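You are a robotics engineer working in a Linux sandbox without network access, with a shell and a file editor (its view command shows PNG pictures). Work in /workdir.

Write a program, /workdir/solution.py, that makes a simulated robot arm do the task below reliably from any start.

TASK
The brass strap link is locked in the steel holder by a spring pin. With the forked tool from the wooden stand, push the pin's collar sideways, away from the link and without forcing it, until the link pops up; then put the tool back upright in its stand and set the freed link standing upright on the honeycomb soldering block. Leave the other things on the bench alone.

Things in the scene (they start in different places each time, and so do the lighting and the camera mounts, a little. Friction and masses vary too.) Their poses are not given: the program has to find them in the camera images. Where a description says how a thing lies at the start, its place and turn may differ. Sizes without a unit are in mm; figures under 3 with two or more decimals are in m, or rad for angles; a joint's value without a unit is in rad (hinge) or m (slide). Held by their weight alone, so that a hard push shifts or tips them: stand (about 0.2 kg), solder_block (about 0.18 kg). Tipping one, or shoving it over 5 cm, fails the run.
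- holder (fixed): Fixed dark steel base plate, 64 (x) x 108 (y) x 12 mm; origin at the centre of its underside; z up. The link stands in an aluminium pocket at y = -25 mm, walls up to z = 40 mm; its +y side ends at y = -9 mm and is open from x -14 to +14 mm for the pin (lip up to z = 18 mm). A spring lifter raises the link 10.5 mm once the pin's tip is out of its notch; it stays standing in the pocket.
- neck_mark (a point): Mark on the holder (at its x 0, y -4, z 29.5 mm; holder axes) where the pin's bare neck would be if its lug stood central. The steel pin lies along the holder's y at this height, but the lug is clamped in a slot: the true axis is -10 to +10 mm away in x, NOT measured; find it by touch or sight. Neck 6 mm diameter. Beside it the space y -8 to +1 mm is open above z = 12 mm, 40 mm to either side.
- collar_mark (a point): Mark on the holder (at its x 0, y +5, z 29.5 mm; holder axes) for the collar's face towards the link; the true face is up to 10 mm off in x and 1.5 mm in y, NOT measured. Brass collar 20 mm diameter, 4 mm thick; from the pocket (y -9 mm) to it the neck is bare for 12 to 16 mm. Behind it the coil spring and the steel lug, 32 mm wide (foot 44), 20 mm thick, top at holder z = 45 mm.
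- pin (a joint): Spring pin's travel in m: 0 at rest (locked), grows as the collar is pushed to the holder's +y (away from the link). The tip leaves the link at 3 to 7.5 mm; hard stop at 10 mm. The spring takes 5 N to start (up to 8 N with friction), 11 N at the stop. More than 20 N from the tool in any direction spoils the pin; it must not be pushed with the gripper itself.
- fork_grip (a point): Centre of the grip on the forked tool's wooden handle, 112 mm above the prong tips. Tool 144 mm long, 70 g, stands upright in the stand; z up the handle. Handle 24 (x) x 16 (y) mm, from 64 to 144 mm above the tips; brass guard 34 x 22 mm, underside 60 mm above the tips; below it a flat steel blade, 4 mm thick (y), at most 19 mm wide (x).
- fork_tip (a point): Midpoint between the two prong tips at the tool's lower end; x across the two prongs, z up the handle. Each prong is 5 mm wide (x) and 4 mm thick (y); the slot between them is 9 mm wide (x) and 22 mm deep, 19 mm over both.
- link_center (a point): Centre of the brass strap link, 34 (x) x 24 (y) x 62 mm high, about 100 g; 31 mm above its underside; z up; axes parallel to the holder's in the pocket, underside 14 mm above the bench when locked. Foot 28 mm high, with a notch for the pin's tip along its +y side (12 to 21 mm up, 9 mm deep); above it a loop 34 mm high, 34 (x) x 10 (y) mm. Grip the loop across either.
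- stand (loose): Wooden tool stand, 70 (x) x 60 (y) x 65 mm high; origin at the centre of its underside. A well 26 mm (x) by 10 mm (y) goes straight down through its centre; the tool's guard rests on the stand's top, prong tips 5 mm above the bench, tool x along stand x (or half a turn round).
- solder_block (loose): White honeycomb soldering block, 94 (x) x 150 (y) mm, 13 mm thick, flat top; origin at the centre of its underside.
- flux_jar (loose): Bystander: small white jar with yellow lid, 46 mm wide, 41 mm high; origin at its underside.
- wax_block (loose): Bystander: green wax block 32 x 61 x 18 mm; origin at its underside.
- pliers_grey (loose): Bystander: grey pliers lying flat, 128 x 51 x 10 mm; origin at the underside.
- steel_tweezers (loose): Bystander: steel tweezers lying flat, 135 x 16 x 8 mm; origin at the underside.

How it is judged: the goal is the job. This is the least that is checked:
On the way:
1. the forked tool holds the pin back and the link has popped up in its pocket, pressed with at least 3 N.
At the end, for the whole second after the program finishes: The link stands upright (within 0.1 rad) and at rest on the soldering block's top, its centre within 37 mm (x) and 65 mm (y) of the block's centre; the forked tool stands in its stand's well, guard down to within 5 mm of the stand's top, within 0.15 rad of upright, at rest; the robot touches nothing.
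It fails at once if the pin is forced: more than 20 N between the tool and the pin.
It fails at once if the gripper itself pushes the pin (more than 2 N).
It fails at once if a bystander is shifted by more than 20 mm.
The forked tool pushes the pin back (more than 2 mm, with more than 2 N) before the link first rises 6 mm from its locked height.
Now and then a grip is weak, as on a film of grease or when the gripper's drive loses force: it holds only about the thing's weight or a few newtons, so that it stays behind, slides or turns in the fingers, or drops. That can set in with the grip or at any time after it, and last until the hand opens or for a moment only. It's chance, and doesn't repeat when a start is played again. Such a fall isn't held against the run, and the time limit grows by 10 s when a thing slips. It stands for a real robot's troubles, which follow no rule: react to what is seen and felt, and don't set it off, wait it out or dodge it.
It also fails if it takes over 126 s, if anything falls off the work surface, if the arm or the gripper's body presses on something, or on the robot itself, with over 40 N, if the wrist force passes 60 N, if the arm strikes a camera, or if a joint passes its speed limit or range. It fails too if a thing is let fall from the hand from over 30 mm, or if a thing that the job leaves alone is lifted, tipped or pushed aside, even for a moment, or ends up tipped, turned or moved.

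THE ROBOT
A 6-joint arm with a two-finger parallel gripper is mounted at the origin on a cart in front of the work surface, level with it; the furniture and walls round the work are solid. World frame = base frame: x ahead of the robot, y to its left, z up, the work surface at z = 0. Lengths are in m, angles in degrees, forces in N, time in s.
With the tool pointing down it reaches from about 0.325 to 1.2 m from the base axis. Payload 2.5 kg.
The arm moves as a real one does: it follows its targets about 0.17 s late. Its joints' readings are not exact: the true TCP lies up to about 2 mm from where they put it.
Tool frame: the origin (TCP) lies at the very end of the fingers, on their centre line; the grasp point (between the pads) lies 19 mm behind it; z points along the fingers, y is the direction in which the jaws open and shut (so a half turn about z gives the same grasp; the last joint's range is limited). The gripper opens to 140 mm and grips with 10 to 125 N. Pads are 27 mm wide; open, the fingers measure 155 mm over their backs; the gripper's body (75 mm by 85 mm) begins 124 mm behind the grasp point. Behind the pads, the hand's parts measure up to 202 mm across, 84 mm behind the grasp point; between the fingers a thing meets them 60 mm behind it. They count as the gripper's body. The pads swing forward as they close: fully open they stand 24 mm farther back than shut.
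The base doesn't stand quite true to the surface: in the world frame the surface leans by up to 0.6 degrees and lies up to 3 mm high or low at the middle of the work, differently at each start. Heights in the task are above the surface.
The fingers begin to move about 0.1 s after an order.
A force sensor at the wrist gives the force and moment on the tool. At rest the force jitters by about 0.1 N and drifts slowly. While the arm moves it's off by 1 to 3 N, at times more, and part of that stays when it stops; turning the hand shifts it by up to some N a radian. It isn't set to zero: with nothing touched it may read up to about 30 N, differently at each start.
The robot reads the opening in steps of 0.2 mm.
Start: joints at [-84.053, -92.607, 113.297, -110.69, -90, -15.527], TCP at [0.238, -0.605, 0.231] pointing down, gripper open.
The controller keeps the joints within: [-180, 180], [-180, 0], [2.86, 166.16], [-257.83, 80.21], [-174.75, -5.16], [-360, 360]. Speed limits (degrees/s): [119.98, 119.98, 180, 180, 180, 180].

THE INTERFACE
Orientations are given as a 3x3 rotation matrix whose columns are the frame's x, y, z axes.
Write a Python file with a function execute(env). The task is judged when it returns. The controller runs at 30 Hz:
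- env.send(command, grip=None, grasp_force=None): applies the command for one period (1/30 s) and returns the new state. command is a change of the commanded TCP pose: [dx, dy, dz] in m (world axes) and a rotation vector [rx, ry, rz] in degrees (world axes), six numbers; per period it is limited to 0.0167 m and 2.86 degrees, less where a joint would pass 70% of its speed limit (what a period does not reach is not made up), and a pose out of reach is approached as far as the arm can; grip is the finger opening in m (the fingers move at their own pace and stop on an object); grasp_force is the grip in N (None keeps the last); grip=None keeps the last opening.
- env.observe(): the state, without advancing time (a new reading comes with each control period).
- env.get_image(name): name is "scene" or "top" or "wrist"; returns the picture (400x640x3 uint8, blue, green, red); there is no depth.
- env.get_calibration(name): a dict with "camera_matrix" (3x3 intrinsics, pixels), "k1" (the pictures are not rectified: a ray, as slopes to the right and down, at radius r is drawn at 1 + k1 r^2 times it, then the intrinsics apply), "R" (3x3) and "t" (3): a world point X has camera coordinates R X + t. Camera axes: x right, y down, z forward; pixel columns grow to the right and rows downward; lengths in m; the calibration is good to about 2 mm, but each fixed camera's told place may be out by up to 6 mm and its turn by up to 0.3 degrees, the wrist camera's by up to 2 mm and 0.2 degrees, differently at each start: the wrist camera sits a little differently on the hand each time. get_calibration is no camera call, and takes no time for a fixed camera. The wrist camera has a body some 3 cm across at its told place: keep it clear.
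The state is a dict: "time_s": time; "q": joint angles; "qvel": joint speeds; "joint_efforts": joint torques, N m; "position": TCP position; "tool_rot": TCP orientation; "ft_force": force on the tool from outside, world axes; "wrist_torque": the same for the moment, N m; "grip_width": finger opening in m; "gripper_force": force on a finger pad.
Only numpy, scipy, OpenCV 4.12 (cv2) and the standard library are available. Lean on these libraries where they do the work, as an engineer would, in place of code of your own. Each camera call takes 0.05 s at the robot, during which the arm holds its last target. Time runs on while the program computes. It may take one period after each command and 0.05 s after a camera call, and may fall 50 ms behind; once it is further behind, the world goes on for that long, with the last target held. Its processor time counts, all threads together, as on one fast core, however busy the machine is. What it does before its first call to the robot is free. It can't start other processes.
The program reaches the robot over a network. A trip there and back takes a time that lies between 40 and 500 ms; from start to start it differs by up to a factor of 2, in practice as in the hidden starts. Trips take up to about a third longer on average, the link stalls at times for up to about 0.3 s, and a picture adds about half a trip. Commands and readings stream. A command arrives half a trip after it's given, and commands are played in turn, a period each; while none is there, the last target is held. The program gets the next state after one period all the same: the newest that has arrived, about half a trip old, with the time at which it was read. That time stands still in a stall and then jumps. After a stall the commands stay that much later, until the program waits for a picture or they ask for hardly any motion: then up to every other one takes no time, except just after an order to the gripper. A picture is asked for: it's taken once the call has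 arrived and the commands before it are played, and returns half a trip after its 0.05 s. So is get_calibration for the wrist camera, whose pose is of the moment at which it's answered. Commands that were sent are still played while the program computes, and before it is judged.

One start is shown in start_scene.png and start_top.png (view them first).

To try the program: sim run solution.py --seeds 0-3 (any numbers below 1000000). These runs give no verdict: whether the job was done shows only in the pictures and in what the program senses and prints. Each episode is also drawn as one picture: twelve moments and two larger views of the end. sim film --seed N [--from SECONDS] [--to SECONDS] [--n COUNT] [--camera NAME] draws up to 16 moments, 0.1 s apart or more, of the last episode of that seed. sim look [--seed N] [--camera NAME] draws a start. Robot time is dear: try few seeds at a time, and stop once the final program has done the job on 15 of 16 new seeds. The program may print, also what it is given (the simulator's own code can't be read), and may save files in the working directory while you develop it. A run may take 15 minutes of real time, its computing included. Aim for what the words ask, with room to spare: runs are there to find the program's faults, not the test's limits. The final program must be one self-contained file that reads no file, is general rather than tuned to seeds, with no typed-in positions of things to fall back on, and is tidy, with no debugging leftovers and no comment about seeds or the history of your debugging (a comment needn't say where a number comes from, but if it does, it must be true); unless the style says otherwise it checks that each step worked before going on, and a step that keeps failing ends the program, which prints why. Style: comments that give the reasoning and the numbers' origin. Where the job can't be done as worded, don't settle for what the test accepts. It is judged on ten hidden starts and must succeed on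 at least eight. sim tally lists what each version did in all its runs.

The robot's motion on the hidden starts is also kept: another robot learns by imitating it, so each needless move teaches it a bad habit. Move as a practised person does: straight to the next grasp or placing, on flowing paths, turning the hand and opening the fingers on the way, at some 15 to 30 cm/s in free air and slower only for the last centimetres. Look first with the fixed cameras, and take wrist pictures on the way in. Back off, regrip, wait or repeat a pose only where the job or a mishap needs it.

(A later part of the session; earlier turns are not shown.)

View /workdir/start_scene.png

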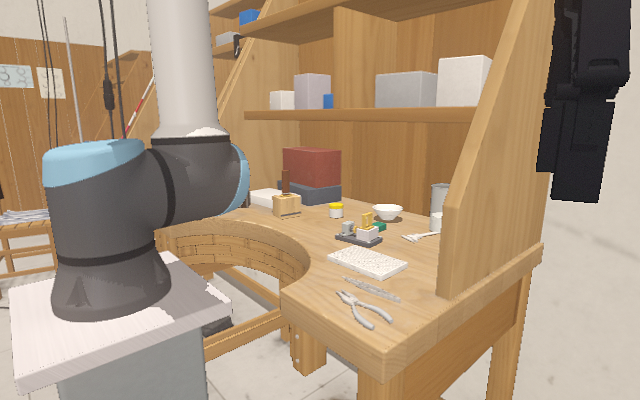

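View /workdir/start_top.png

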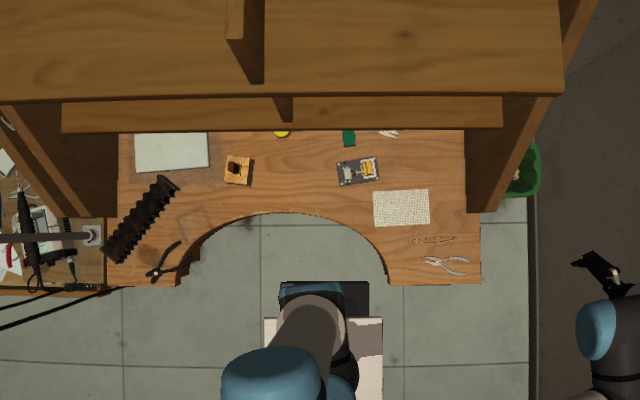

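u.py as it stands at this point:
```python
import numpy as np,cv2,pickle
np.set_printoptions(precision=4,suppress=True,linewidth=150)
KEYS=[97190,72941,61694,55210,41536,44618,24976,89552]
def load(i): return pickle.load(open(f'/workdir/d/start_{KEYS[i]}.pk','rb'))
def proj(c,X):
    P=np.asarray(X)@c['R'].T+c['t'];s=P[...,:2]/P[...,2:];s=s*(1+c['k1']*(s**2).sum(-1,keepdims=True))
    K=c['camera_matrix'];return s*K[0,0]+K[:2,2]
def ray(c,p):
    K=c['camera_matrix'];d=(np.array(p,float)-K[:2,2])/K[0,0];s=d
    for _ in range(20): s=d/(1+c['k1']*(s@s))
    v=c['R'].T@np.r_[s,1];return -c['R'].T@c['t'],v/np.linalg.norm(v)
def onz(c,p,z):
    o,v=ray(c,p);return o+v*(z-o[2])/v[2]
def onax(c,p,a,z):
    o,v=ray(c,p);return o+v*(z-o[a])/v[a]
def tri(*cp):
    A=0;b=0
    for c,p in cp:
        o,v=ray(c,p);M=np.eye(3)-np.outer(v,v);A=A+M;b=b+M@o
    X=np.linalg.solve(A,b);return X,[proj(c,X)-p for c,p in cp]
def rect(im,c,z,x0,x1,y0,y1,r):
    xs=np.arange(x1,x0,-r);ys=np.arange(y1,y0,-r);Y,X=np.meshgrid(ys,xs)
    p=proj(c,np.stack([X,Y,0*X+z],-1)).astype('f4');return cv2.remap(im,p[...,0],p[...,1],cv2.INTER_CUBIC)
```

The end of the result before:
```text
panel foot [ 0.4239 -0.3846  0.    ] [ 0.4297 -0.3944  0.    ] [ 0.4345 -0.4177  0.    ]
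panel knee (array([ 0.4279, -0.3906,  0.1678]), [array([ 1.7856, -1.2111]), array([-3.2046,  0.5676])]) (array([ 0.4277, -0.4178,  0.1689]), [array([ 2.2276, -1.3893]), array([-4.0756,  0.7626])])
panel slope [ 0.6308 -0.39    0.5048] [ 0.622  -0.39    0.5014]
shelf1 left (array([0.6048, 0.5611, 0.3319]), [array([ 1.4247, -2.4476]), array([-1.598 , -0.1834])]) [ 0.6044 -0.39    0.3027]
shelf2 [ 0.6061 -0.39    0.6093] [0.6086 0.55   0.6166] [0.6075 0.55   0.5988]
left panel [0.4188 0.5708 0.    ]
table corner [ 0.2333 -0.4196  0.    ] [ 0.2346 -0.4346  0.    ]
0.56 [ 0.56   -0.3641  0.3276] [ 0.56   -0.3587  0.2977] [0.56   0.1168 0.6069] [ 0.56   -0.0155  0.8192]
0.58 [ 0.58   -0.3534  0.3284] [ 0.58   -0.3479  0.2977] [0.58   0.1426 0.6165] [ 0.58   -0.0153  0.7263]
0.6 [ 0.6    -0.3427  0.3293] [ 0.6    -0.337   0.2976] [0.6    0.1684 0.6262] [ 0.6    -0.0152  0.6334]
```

```bash
cd /workdir; for s in $(seq 8 47); do p=$(sim look --seed $s --camera top | awk '{print $2}'); cp $p d/top_$s.png; done; python3 -c "
import cv2,numpy as np
I=[cv2.putText(cv2.imread(f'd/top_{i}.png')[110:270,130:510].copy(),str(i),(3,150),0,0.6,(0,255,255),2) for i in range(8,48)]
cv2.imwrite('m.png',np.vstack([np.hstack(I[i:i+4]) for i in range(0,40,4)]))"
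```

View /workdir/m.png

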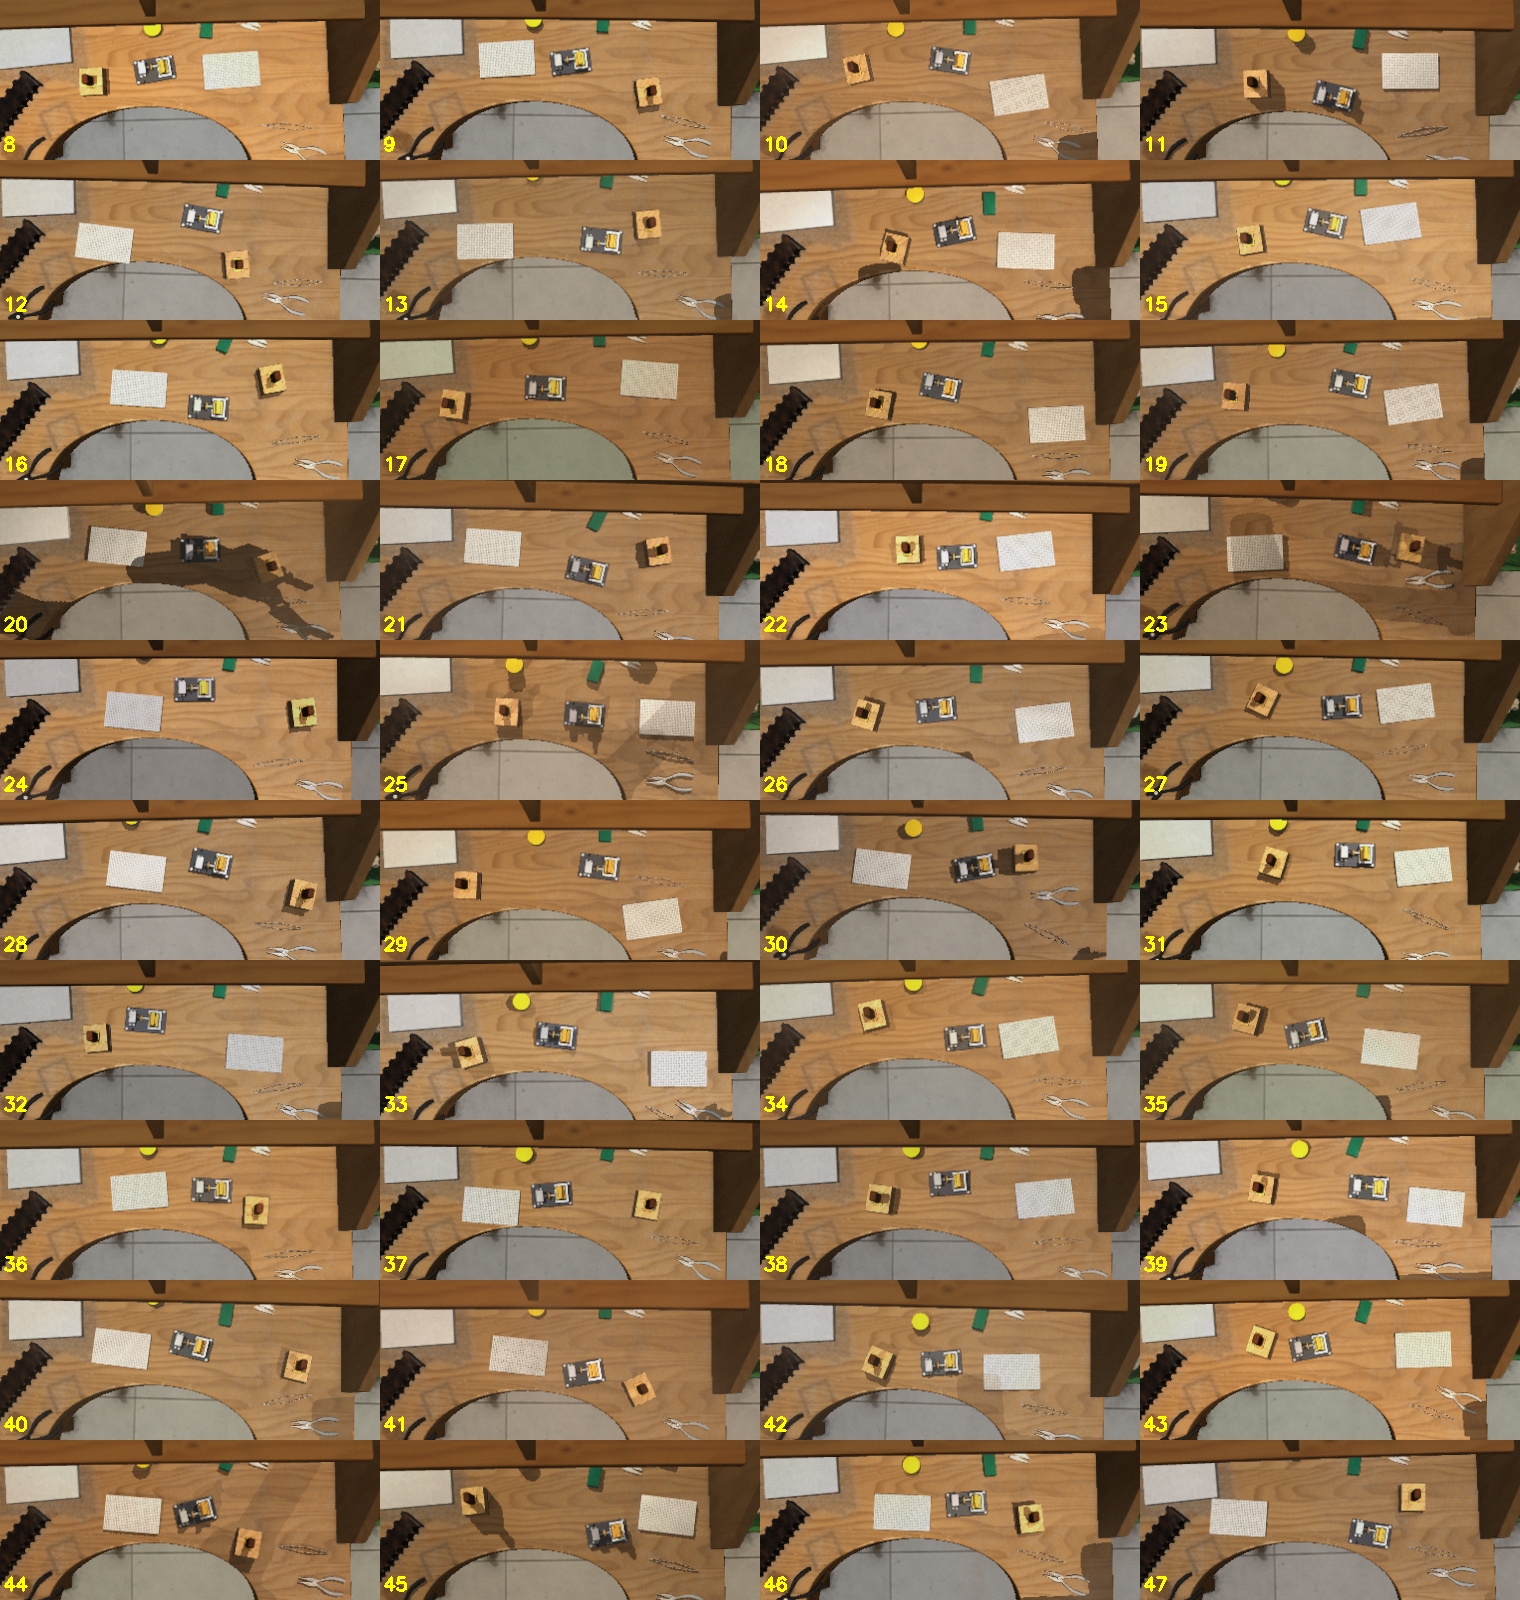

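```bash
cd /workdir; cat > p_top.py <<'E'
import cv2
import numpy as np
from scipy.interpolate import BSpline
from scipy.optimize import least_squares
from scipy.spatial.transform import Rotation

MM = 1e-3
DT = 1 / 30
UP = np.array([0.0, 0.0, 1.0])


class Failure(Exception):
    """A step that cannot be done; the message says why."""


def vec(x, y, z):
    """A vector given in mm, in m."""
    return np.array([x, y, z], float) * MM


def turn(axis, degrees):
    return Rotation.from_euler(axis, degrees, degrees=True).as_matrix()


class Picture:
    """An image with the camera's pose at the moment it was taken."""

    def __init__(self, image, calibration):
        self.image = image.astype(np.float32)
        self.K, self.k1 = np.array(calibration["camera_matrix"]), calibration["k1"]
        self.R, self.t = np.array(calibration["R"]), np.array(calibration["t"])
        self.eye = -self.R.T @ self.t

    def project(self, points):
        local = points @ self.R.T + self.t
        slopes = local[..., :2] / local[..., 2:]
        slopes = slopes * (1 + self.k1 * (slopes ** 2).sum(-1, keepdims=True))
        return slopes * self.K.diagonal()[:2] + self.K[:2, 2]

    def sample(self, pixels):
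        pixels = pixels.astype(np.float32)
        return cv2.remap(self.image, pixels[..., 0], pixels[..., 1], cv2.INTER_LINEAR,
                         borderMode=cv2.BORDER_REPLICATE)

    def tones(self, points):
        """Brightness, warmth (red over blue) and redness (red over green) at a grid of points.

        All are logarithms, so a shadow only shifts the first and leaves the others alone."""
        blue, green, red = np.moveaxis(np.log(self.sample(self.project(points)) + 6), -1, 0)
        return np.dstack([(red + green) / 2, red - blue, red - green])


CELL = 2.5 * MM
BENCH = ((0.33, 0.66), (-0.41, 0.42))
# Rectangles (x, y, width, depth in mm) with brightness and warmth relative to the bench.
HOLDER_LOOK = [(0, 0, 64, 108, -0.7, -0.8), (0, -25, 48, 36, 0.4, -0.8),
               (0, -25, 34, 24, 0.3, 0.4), (0, 33, 30, 20, 0.1, -0.8)]
BLOCK_LOOK = [(0, 0, 94, 150, 0.35, -0.7, 1)]
STAND_LOOK = [(0, 0, 70, 60, 0.3, 0), (0, 0, 26, 20, -0.5, 0.15)]


def plane(xs, ys, z, cell=CELL):
    x, y = np.meshgrid(np.arange(*xs, cell), np.arange(*ys, cell), indexing="ij")
    return np.dstack([x, y, np.full_like(x, z)])


def match(grid, maps, look, yaws, bonus=0):
    """Best place, yaw and score of a flat sketch in maps sampled over the grid."""
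    best = (-np.inf,)
    for yaw in yaws:
        spin = turn("z", yaw)[:2, :2]
        half = np.ceil((np.abs(spin) @ look[0][2:4] / 2 + 6) * MM / CELL).astype(int)
        cells = np.dstack(np.mgrid[-half[0]:half[0] + 1, -half[1]:half[1] + 1]) @ spin
        sketch = np.zeros(cells.shape[:2] + (len(maps),), np.float32)
        for x, y, width, depth, *tones in look:
            inside = np.array([width, depth]) / 2 * MM / CELL - np.abs(cells - np.array([x, y]) * MM / CELL)
            sketch += np.clip(inside + 0.5, 0, 1).prod(-1)[..., None] * (tones - sketch)
        score = bonus + np.mean([
            cv2.matchTemplate(np.pad(m, half[:, None], "edge"), sketch[..., i].copy(), cv2.TM_CCOEFF_NORMED)
            for i, m in enumerate(maps)], axis=0)
        cell = np.unravel_index(score.argmax(), score.shape)
        if score[cell] > best[0]:
            best = (score[cell], grid[cell] * [1, 1, 0], yaw)
    return best


def survey(top):
    grid = plane(*BENCH, 20 * MM)
    bright, warm, _ = cv2.split(top.tones(grid))
    holder = match(grid, [bright, warm], HOLDER_LOOK, range(-40, 41, 4))
    grid = plane(*BENCH, 13 * MM)
    bright, warm, _ = cv2.split(top.tones(grid))
    speckle = cv2.medianBlur(np.minimum(np.abs(bright - cv2.blur(bright, (3, 3))), 0.02), 5)
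    block = match(grid, [bright, warm, speckle], BLOCK_LOOK, range(-40, 41, 4))
    bright, _, red = cv2.split(top.tones(plane(*BENCH, 135 * MM)))
    brown = cv2.GaussianBlur(np.clip(red-np.median(red), 0, 0.3) * np.clip(np.median(bright) - bright, 0, 1), (0, 0), 2)
    grid = plane(*BENCH, 65 * MM)
    bright, _, red = cv2.split(top.tones(grid))
    stand = match(grid, [bright, red], STAND_LOOK, range(-40, 41, 4), brown*4)
    return holder, block, stand, brown
E
cat > t_top.py <<'E'
from u import *
from p_top import *
import time
O=[]
for i in range(48):
    im,c=load(i)['top'] if i<8 else (cv2.imread(f'd/top_{i}.png'),load(0)['top'][1])
    P=Picture(im,c);t=time.process_time();r=survey(P);t=time.process_time()-t
    print(i,[(round(float(a[0]),2),a[1][:2].round(3).tolist(),a[2]) for a in r[:3]],round(t,2))
    v=cv2.resize(im,None,fx=2,fy=2)
    for a,(w,d,z) in zip(r,[(64,108,12),(94,150,13),(70,60,65)]):
        q=np.array([vec(sx*w/2,sy*d/2,z) for sx,sy in[(1,1),(1,-1),(-1,-1),(-1,1)]])@turn('z',a[2]).T+a[1]
        cv2.polylines(v,[np.round(P.project(q)*2+.5).astype('i4')],True,(255,0,0),1)
    O.append(v[280:470,380:940])
cv2.imwrite('m.png',np.vstack([np.hstack(O[i:i+3]) for i in range(18,48,3)]))
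E
python3 t_top.py
```

View /workdir/m.png

```text
0 [(0.82, [0.518, -0.06], -16), (0.79, [0.54, 0.165], -4), (1.31, [0.495, -0.322], 0)] 0.17
1 [(0.82, [0.533, 0.06], 16), (0.8, [0.46, -0.185], -8), (1.41, [0.513, 0.2], 0)] 0.16
2 [(0.79, [0.545, -0.022], -12), (0.8, [0.54, 0.18], -8), (1.41, [0.51, -0.28], 0)] 0.16
3 [(0.84, [0.548, 0.048], 4), (0.81, [0.505, -0.127], -4), (1.35, [0.473, 0.26], 0)] 0.16
4 [(0.86, [0.55, 0.013], -12), (0.78, [0.505, -0.162], 4), (1.33, [0.523, 0.178], 0)] 0.16
5 [(0.83, [0.515, 0.02], -4), (0.77, [0.498, 0.258], -8), (1.29, [0.478, -0.302], 0)] 0.15
6 [(0.8, [0.493, -0.002], -4), (0.7, [0.478, 0.258], -4), (0.95, [0.435, -0.275], 0)] 0.15
7 [(0.86, [0.478, 0.003], -8), (0.83, [0.453, -0.17], 8), (1.33, [0.49, 0.173], 0)] 0.15
8 [(0.82, [0.535, 0.103], 12), (0.8, [0.535, -0.1], 8), (1.31, [0.503, 0.263], 0)] 0.15
9 [(0.79, [0.558, 0.008], 8), (0.84, [0.565, 0.178], 4), (1.43, [0.475, -0.195], 0)] 0.17
10 [(0.82, [0.56, 0.008], -8), (0.85, [0.468, -0.175], 8), (1.06, [0.535, 0.253], 0)] 0.17
11 [(0.78, [0.465, -0.002], -12), (0.7, [0.535, -0.205], 4), (1.34, [0.498, 0.203], 0)] 0.17
12 [(0.82, [0.565, -0.025], -8), (0.77, [0.5, 0.238], -8), (1.34, [0.443, -0.115], 0)] 0.17
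13 [(0.8, [0.505, -0.075], -4), (0.77, [0.505, 0.235], 4), (1.17, [0.548, -0.195], 0)] 0.17
14 [(0.84, [0.53, -0.002], 12), (0.75, [0.48, -0.192], -4), (1.34, [0.488, 0.155], 0)] 0.17
15 [(0.82, [0.553, 0.02], -12), (0.79, [0.553, -0.152], 8), (1.1, [0.508, 0.22], 0)] 0.18
16 [(0.82, [0.488, -0.04], -4), (0.82, [0.538, 0.145], -4), (1.31, [0.56, -0.205], 0)] 0.17
17 [(0.84, [0.54, 0.075], 0), (0.79, [0.563, -0.202], -8), (0.81, [0.493, 0.315], 0)] 0.17
18 [(0.83, [0.543, 0.035], -12), (0.87, [0.443, -0.275], 4), (1.41, [0.495, 0.195], 0)] 0.18
19 [(0.8, [0.55, -0.045], -8), (0.89, [0.498, -0.212], 8), (0.96, [0.515, 0.26], 0)] 0.17
20 [(0.76, [0.535, -0.02], 0), (0.75, [0.543, 0.203], -8), (0.9, [0.488, -0.197], 0)] 0.16
21 [(0.82, [0.478, -0.037], -12), (0.87, [0.543, 0.215], -4), (1.18, [0.53, -0.222], 0)] 0.16
22 [(0.85, [0.515, -0.01], 4), (0.82, [0.533, -0.192], 8), (1.39, [0.533, 0.118], 0)] 0.15
23 [(0.83, [0.535, -0.06], -12), (0.78, [0.528, 0.21], 4), (1.4, [0.538, -0.205], 0)] 0.15
24 [(0.79, [0.59, -0.002], 0), (0.79, [0.53, 0.16], -8), (1.34, [0.523, -0.285], 0)] 0.15
25 [(0.8, [0.523, -0.03], -4), (0.75, [0.515, -0.25], -4), (1.02, [0.528, 0.175], 0)] 0.15
26 [(0.85, [0.535, 0.045], 8), (0.88, [0.503, -0.242], 8), (1.16, [0.52, 0.23], 0)] 0.15
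27 [(0.79, [0.543, -0.025], 4), (0.88, [0.553, -0.192], 8), (1.28, [0.558, 0.183], -20)] 0.15
28 [(0.8, [0.553, -0.047], -8), (0.77, [0.53, 0.153], -8), (1.39, [0.468, -0.285], 0)] 0.14
29 [(0.8, [0.543, -0.07], -4), (0.88, [0.405, -0.21], 8), (1.37, [0.493, 0.28], 0)] 0.15
30 [(0.77, [0.54, -0.057], 12), (0.86, [0.538, 0.19], -8), (1.41, [0.565, -0.19], 0)] 0.15
31 [(0.65, [0.575, -0.06], 0), (0.82, [0.545, -0.24], 8), (1.34, [0.55, 0.155], 0)] 0.15
32 [(0.81, [0.56, 0.128], -4), (0.78, [0.473, -0.162], -4), (1.22, [0.51, 0.253], 0)] 0.15
33 [(0.82, [0.518, 0.045], -4), (0.78, [0.433, -0.282], -4), (1.35, [0.473, 0.27], 8)] 0.15
34 [(0.83, [0.515, -0.032], 8), (0.84, [0.515, -0.2], 12), (0.98, [0.57, 0.213], 0)] 0.15
35 [(0.83, [0.525, 0.073], 16), (0.86, [0.483, -0.152], -8), (0.76, [0.563, 0.228], 0)] 0.15
36 [(0.78, [0.535, -0.05], -4), (0.84, [0.53, 0.145], 8), (1.14, [0.48, -0.162], 0)] 0.15
37 [(0.85, [0.523, 0.058], 8), (0.82, [0.493, 0.22], -4), (1.48, [0.493, -0.192], 0)] 0.15
38 [(0.79, [0.553, 0.01], 4), (0.85, [0.513, -0.242], 8), (1.08, [0.51, 0.195], 0)] 0.15
39 [(0.85, [0.54, -0.095], -4), (0.82, [0.49, -0.272], -8), (1.41, [0.535, 0.188], 0)] 0.15
40 [(0.81, [0.545, 0.008], -12), (0.82, [0.538, 0.193], -8), (1.09, [0.49, -0.272], 0)] 0.15
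41 [(0.81, [0.475, -0.027], 8), (0.87, [0.518, 0.145], -8), (1.18, [0.43, -0.175], 20)] 0.15
42 [(0.82, [0.5, 0.033], 8), (0.75, [0.478, -0.155], 4), (1.01, [0.503, 0.2], 0)] 0.14
43 [(0.86, [0.543, 0.06], 12), (0.83, [0.535, -0.24], 4), (1.22, [0.553, 0.188], 0)] 0.14
44 [(0.82, [0.53, -0.005], 16), (0.78, [0.523, 0.163], -8), (1.56, [0.445, -0.142], 0)] 0.14
45 [(0.79, [0.473, -0.09], 12), (0.79, [0.52, -0.25], -8), (1.36, [0.555, 0.26], 0)] 0.15
46 [(0.76, [0.553, -0.035], 4), (0.82, [0.528, 0.138], -4), (1.33, [0.51, -0.2], 0)] 0.15
47 [(0.81, [0.47, -0.1], -8), (0.78, [0.513, 0.255], -4), (1.32, [0.565, -0.205], 0)] 0.15
```

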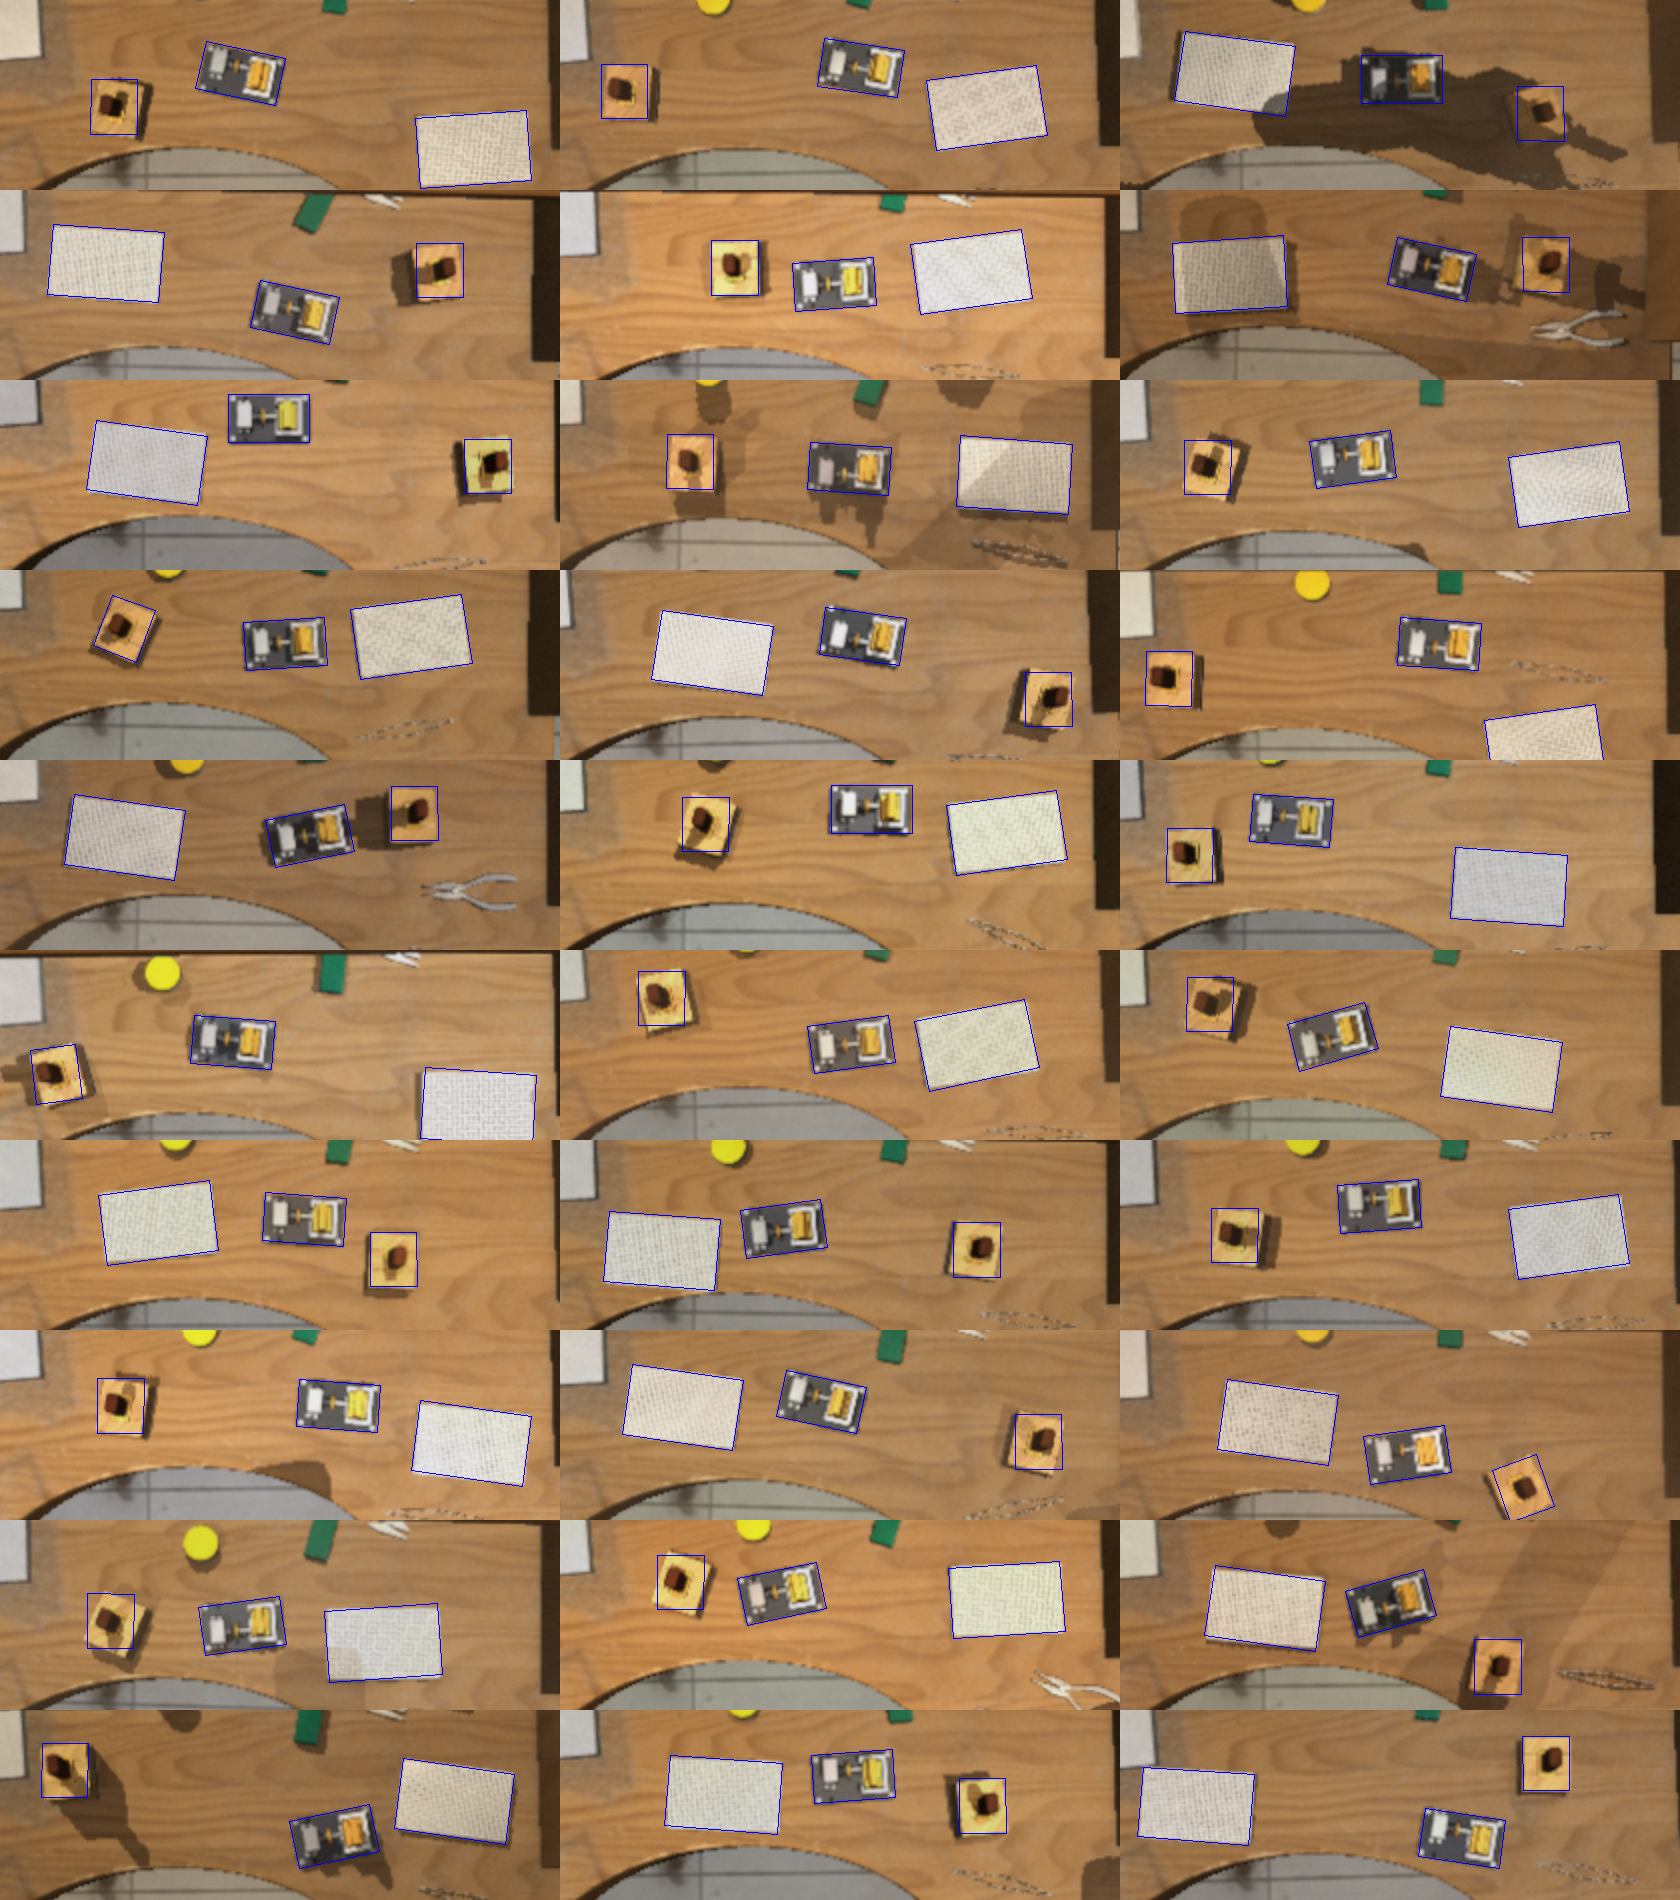

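```bash
cd /workdir; python3 - <<'E'
s=open('p_top.py').read()
s=s.replace('''        half = np.ceil((np.abs(spin) @ look[0][2:4] / 2 + 6) * MM / CELL).astype(int)\n''','')
s=s.replace('''    best = (-np.inf,)\n''','''    best = (-np.inf,)\n    half = np.ceil((np.abs(turn("z", 20)[:2, :2]) @ look[0][2:4] / 2 + 3) * MM / CELL).astype(int)\n''')
open('p_top.py','w').write(s)
E
python3 t_top.py | sed -n '1,8p;21p;24p;32p;36p'
cat > p_probe.py <<'E'

import pickle
def hand(yaw,tilt=22):
    return turn('z',yaw)@turn('y',-tilt)@np.diag([1.,-1,-1])
class Arm:
    def __init__(s,env):
        s.env=env;s.state=env.observe();s.p=np.array(s.state['position']);s.R=np.array(s.state['tool_rot']);s.log=[]
    def step(s,p,R,**k):
        s.state=s.env.send(np.r_[p-s.p,Rotation.from_matrix(R@s.R.T).as_rotvec(degrees=True)],**k);s.p,s.R=p,R
        s.log.append((p,R,s.state))
    def move(s,pts,R=None,speed=0.28,**k):
        R=s.R if R is None else R
        pts=np.array([s.p,*pts]);d=min(2,len(pts)-1)
        c=BSpline(np.r_[[0]*d,np.linspace(0,1,len(pts)-d+1),[1]*d],pts,d)(np.linspace(0,1,200))
        L=np.r_[0,np.linalg.norm(np.diff(c,axis=0),axis=1).cumsum()]
        R0=s.R;rv=Rotation.from_matrix(R@R0.T).as_rotvec()
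        n=int(max(L[-1]/speed*1.5,np.linalg.norm(rv)*1.5,0.6)/DT)
        for i in range(1,n+1):
            u=i/n;u=u*u*(3-2*u)
            s.step(np.array([np.interp(u*L[-1],L,c[:,j]) for j in range(3)]),Rotation.from_rotvec(rv*u).as_matrix()@R0,**(k if i==1 else {}))
def execute(env):
    a=Arm(env);D={'s0':a.state,'c0':env.get_calibration('wrist')}
    D['top']=(env.get_image('top'),env.get_calibration('top'))
    h,b,st,_=survey(Picture(*D['top']));D['sv']=(h,b,st);D['w']=[]
    def pic():
        for _ in range(8):a.step(a.p,a.R)
        im=env.get_image('wrist');s=env.observe();c=env.get_calibration('wrist');D['w'].append((im,c,s,a.p,a.R))
        print(np.round((s['position']-a.p)*1e3,2),np.round((env.observe()['position']-a.p)*1e3,2),s['ft_force'].round(1))
    a.move([vec(330,-290,250),st[1]+vec(7,0,180)],hand(st[2]),grip=0.045);pic()
    sg=np.sign(st[1][1]-h[1][1])
    a.move([h[1]+vec(-30,sg*80,180)],hand(h[2]),grip=0.016);pic()
    a.move([h[1]+vec(-60,0,180)]);pic()
    a.move([h[1]+vec(-75,0,60)]);pic()
    D['scene']=(env.get_image('scene'),env.get_calibration('scene'))
    D['log']=a.log
    k=int(abs(D['top'][1]['t'][0])*1e7)%100000;print(k)
    pickle.dump(D,open(f'/workdir/d/pr_{k}.pk','wb'))
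E
cat p_top.py p_probe.py > probe1.py; sim run probe1.py --seeds 0-1;  sim run probe1.py --seeds 20
```

```text
0 [(0.82, [0.518, -0.06], -16), (0.87, [0.54, 0.165], 0), (1.31, [0.495, -0.322], -16)] 0.15
1 [(0.82, [0.533, 0.06], 12), (0.86, [0.46, -0.185], -4), (1.4, [0.513, 0.2], -12)] 0.15
2 [(0.79, [0.545, -0.022], -12), (0.84, [0.54, 0.178], -4), (1.4, [0.508, -0.28], 0)] 0.15
3 [(0.85, [0.548, 0.048], 4), (0.87, [0.505, -0.127], -4), (1.34, [0.473, 0.26], 12)] 0.15
4 [(0.86, [0.55, 0.013], -12), (0.86, [0.505, -0.162], 0), (1.27, [0.523, 0.178], -4)] 0.15
5 [(0.85, [0.515, 0.02], -4), (0.74, [0.498, 0.258], -8), (1.24, [0.478, -0.302], 0)] 0.15
6 [(0.82, [0.493, -0.002], -4), (0.72, [0.478, 0.258], 0), (0.9, [0.435, -0.275], 4)] 0.15
7 [(0.85, [0.478, 0.003], -8), (0.85, [0.455, -0.17], 8), (1.31, [0.49, 0.17], -12)] 0.15
20 [(0.75, [0.535, -0.02], 4), (0.78, [0.543, 0.203], -4), (0.86, [0.488, -0.197], 16)] 0.15
23 [(0.84, [0.535, -0.06], -12), (0.78, [0.528, 0.21], 4), (1.4, [0.538, -0.205], -16)] 0.16
31 [(0.69, [0.575, -0.06], 0), (0.85, [0.545, -0.24], 4), (1.32, [0.55, 0.155], -16)] 0.17
35 [(0.83, [0.525, 0.073], 16), (0.88, [0.483, -0.152], -8), (0.74, [0.563, 0.228], -20)] 0.16
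seed 0: ran (11.48 s, 0.19 s of it while the program computed)
  peaks (forces smoothed over 0.04 s; joint_speed as a share of its limit): {'wrist_N': 1.71, 'joint_speed': 0.24}
  printed:
    [-0.09  0.    0.04] [0.02 0.   0.03] [  2.3   7.  -13.4]
    [ 0.03 -0.12  0.  ] [ 0.02 -0.02  0.04] [  2.4   7.2 -13.5]
    [ 0.05 -0.13  0.  ] [ 0.02 -0.03  0.02] [  2.4   7.1 -13.4]
    [ 0.03 -0.02  0.16] [ 0.01 -0.04  0.02] [  2.2   6.9 -13.5]
    97190
seed 1: ran (13.53 s, 0.18 s of it while the program computed)
  peaks (forces smoothed over 0.04 s; joint_speed as a share of its limit): {'wrist_N': 1.6, 'joint_speed': 0.45}
  printed:
    [-0.01 -0.05  0.  ] [-0.01  0.02 -0.01] [ 1.2 -5.8 -2.7]
    [0.06 0.11 0.02] [ 0.   -0.01  0.02] [ 1.  -5.4 -2.7]
    [0.09 0.14 0.05] [-0.02  0.01 -0.  ] [ 1.  -5.5 -2.9]
    [-0.02  0.02  0.17] [-0.   -0.01  0.01] [ 1.1 -5.4 -2.8]
    72941
seed 0 drawn, picture: /workdir/pics/film_10_0.png
seed 1 drawn, picture: /workdir/pics/film_10_1.png
2 run
seed 20: ran (11.12 s, 0.19 s of it while the program computed)
  peaks (forces smoothed over 0.04 s; joint_speed as a share of its limit): {'wrist_N': 2.12, 'joint_speed': 0.29}
  printed:
    [-0.18 -0.07  0.12] [-0.    0.   -0.01] [ 7.1 -3.3  1.1]
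    [-0.01 -0.15 -0.  ] [ 0.02 -0.02  0.03] [ 7.  -2.9  1.1]
    [ 0.08 -0.11  0.03] [0.02 0.   0.02] [ 7.1 -3.1  1.1]
    [-0.02  0.04  0.13] [ 0.    0.02 -0.01] [ 6.9 -3.1  1.1]
    52967
seed 20 drawn, picture: /workdir/pics/film_11_20.png
1 run
```

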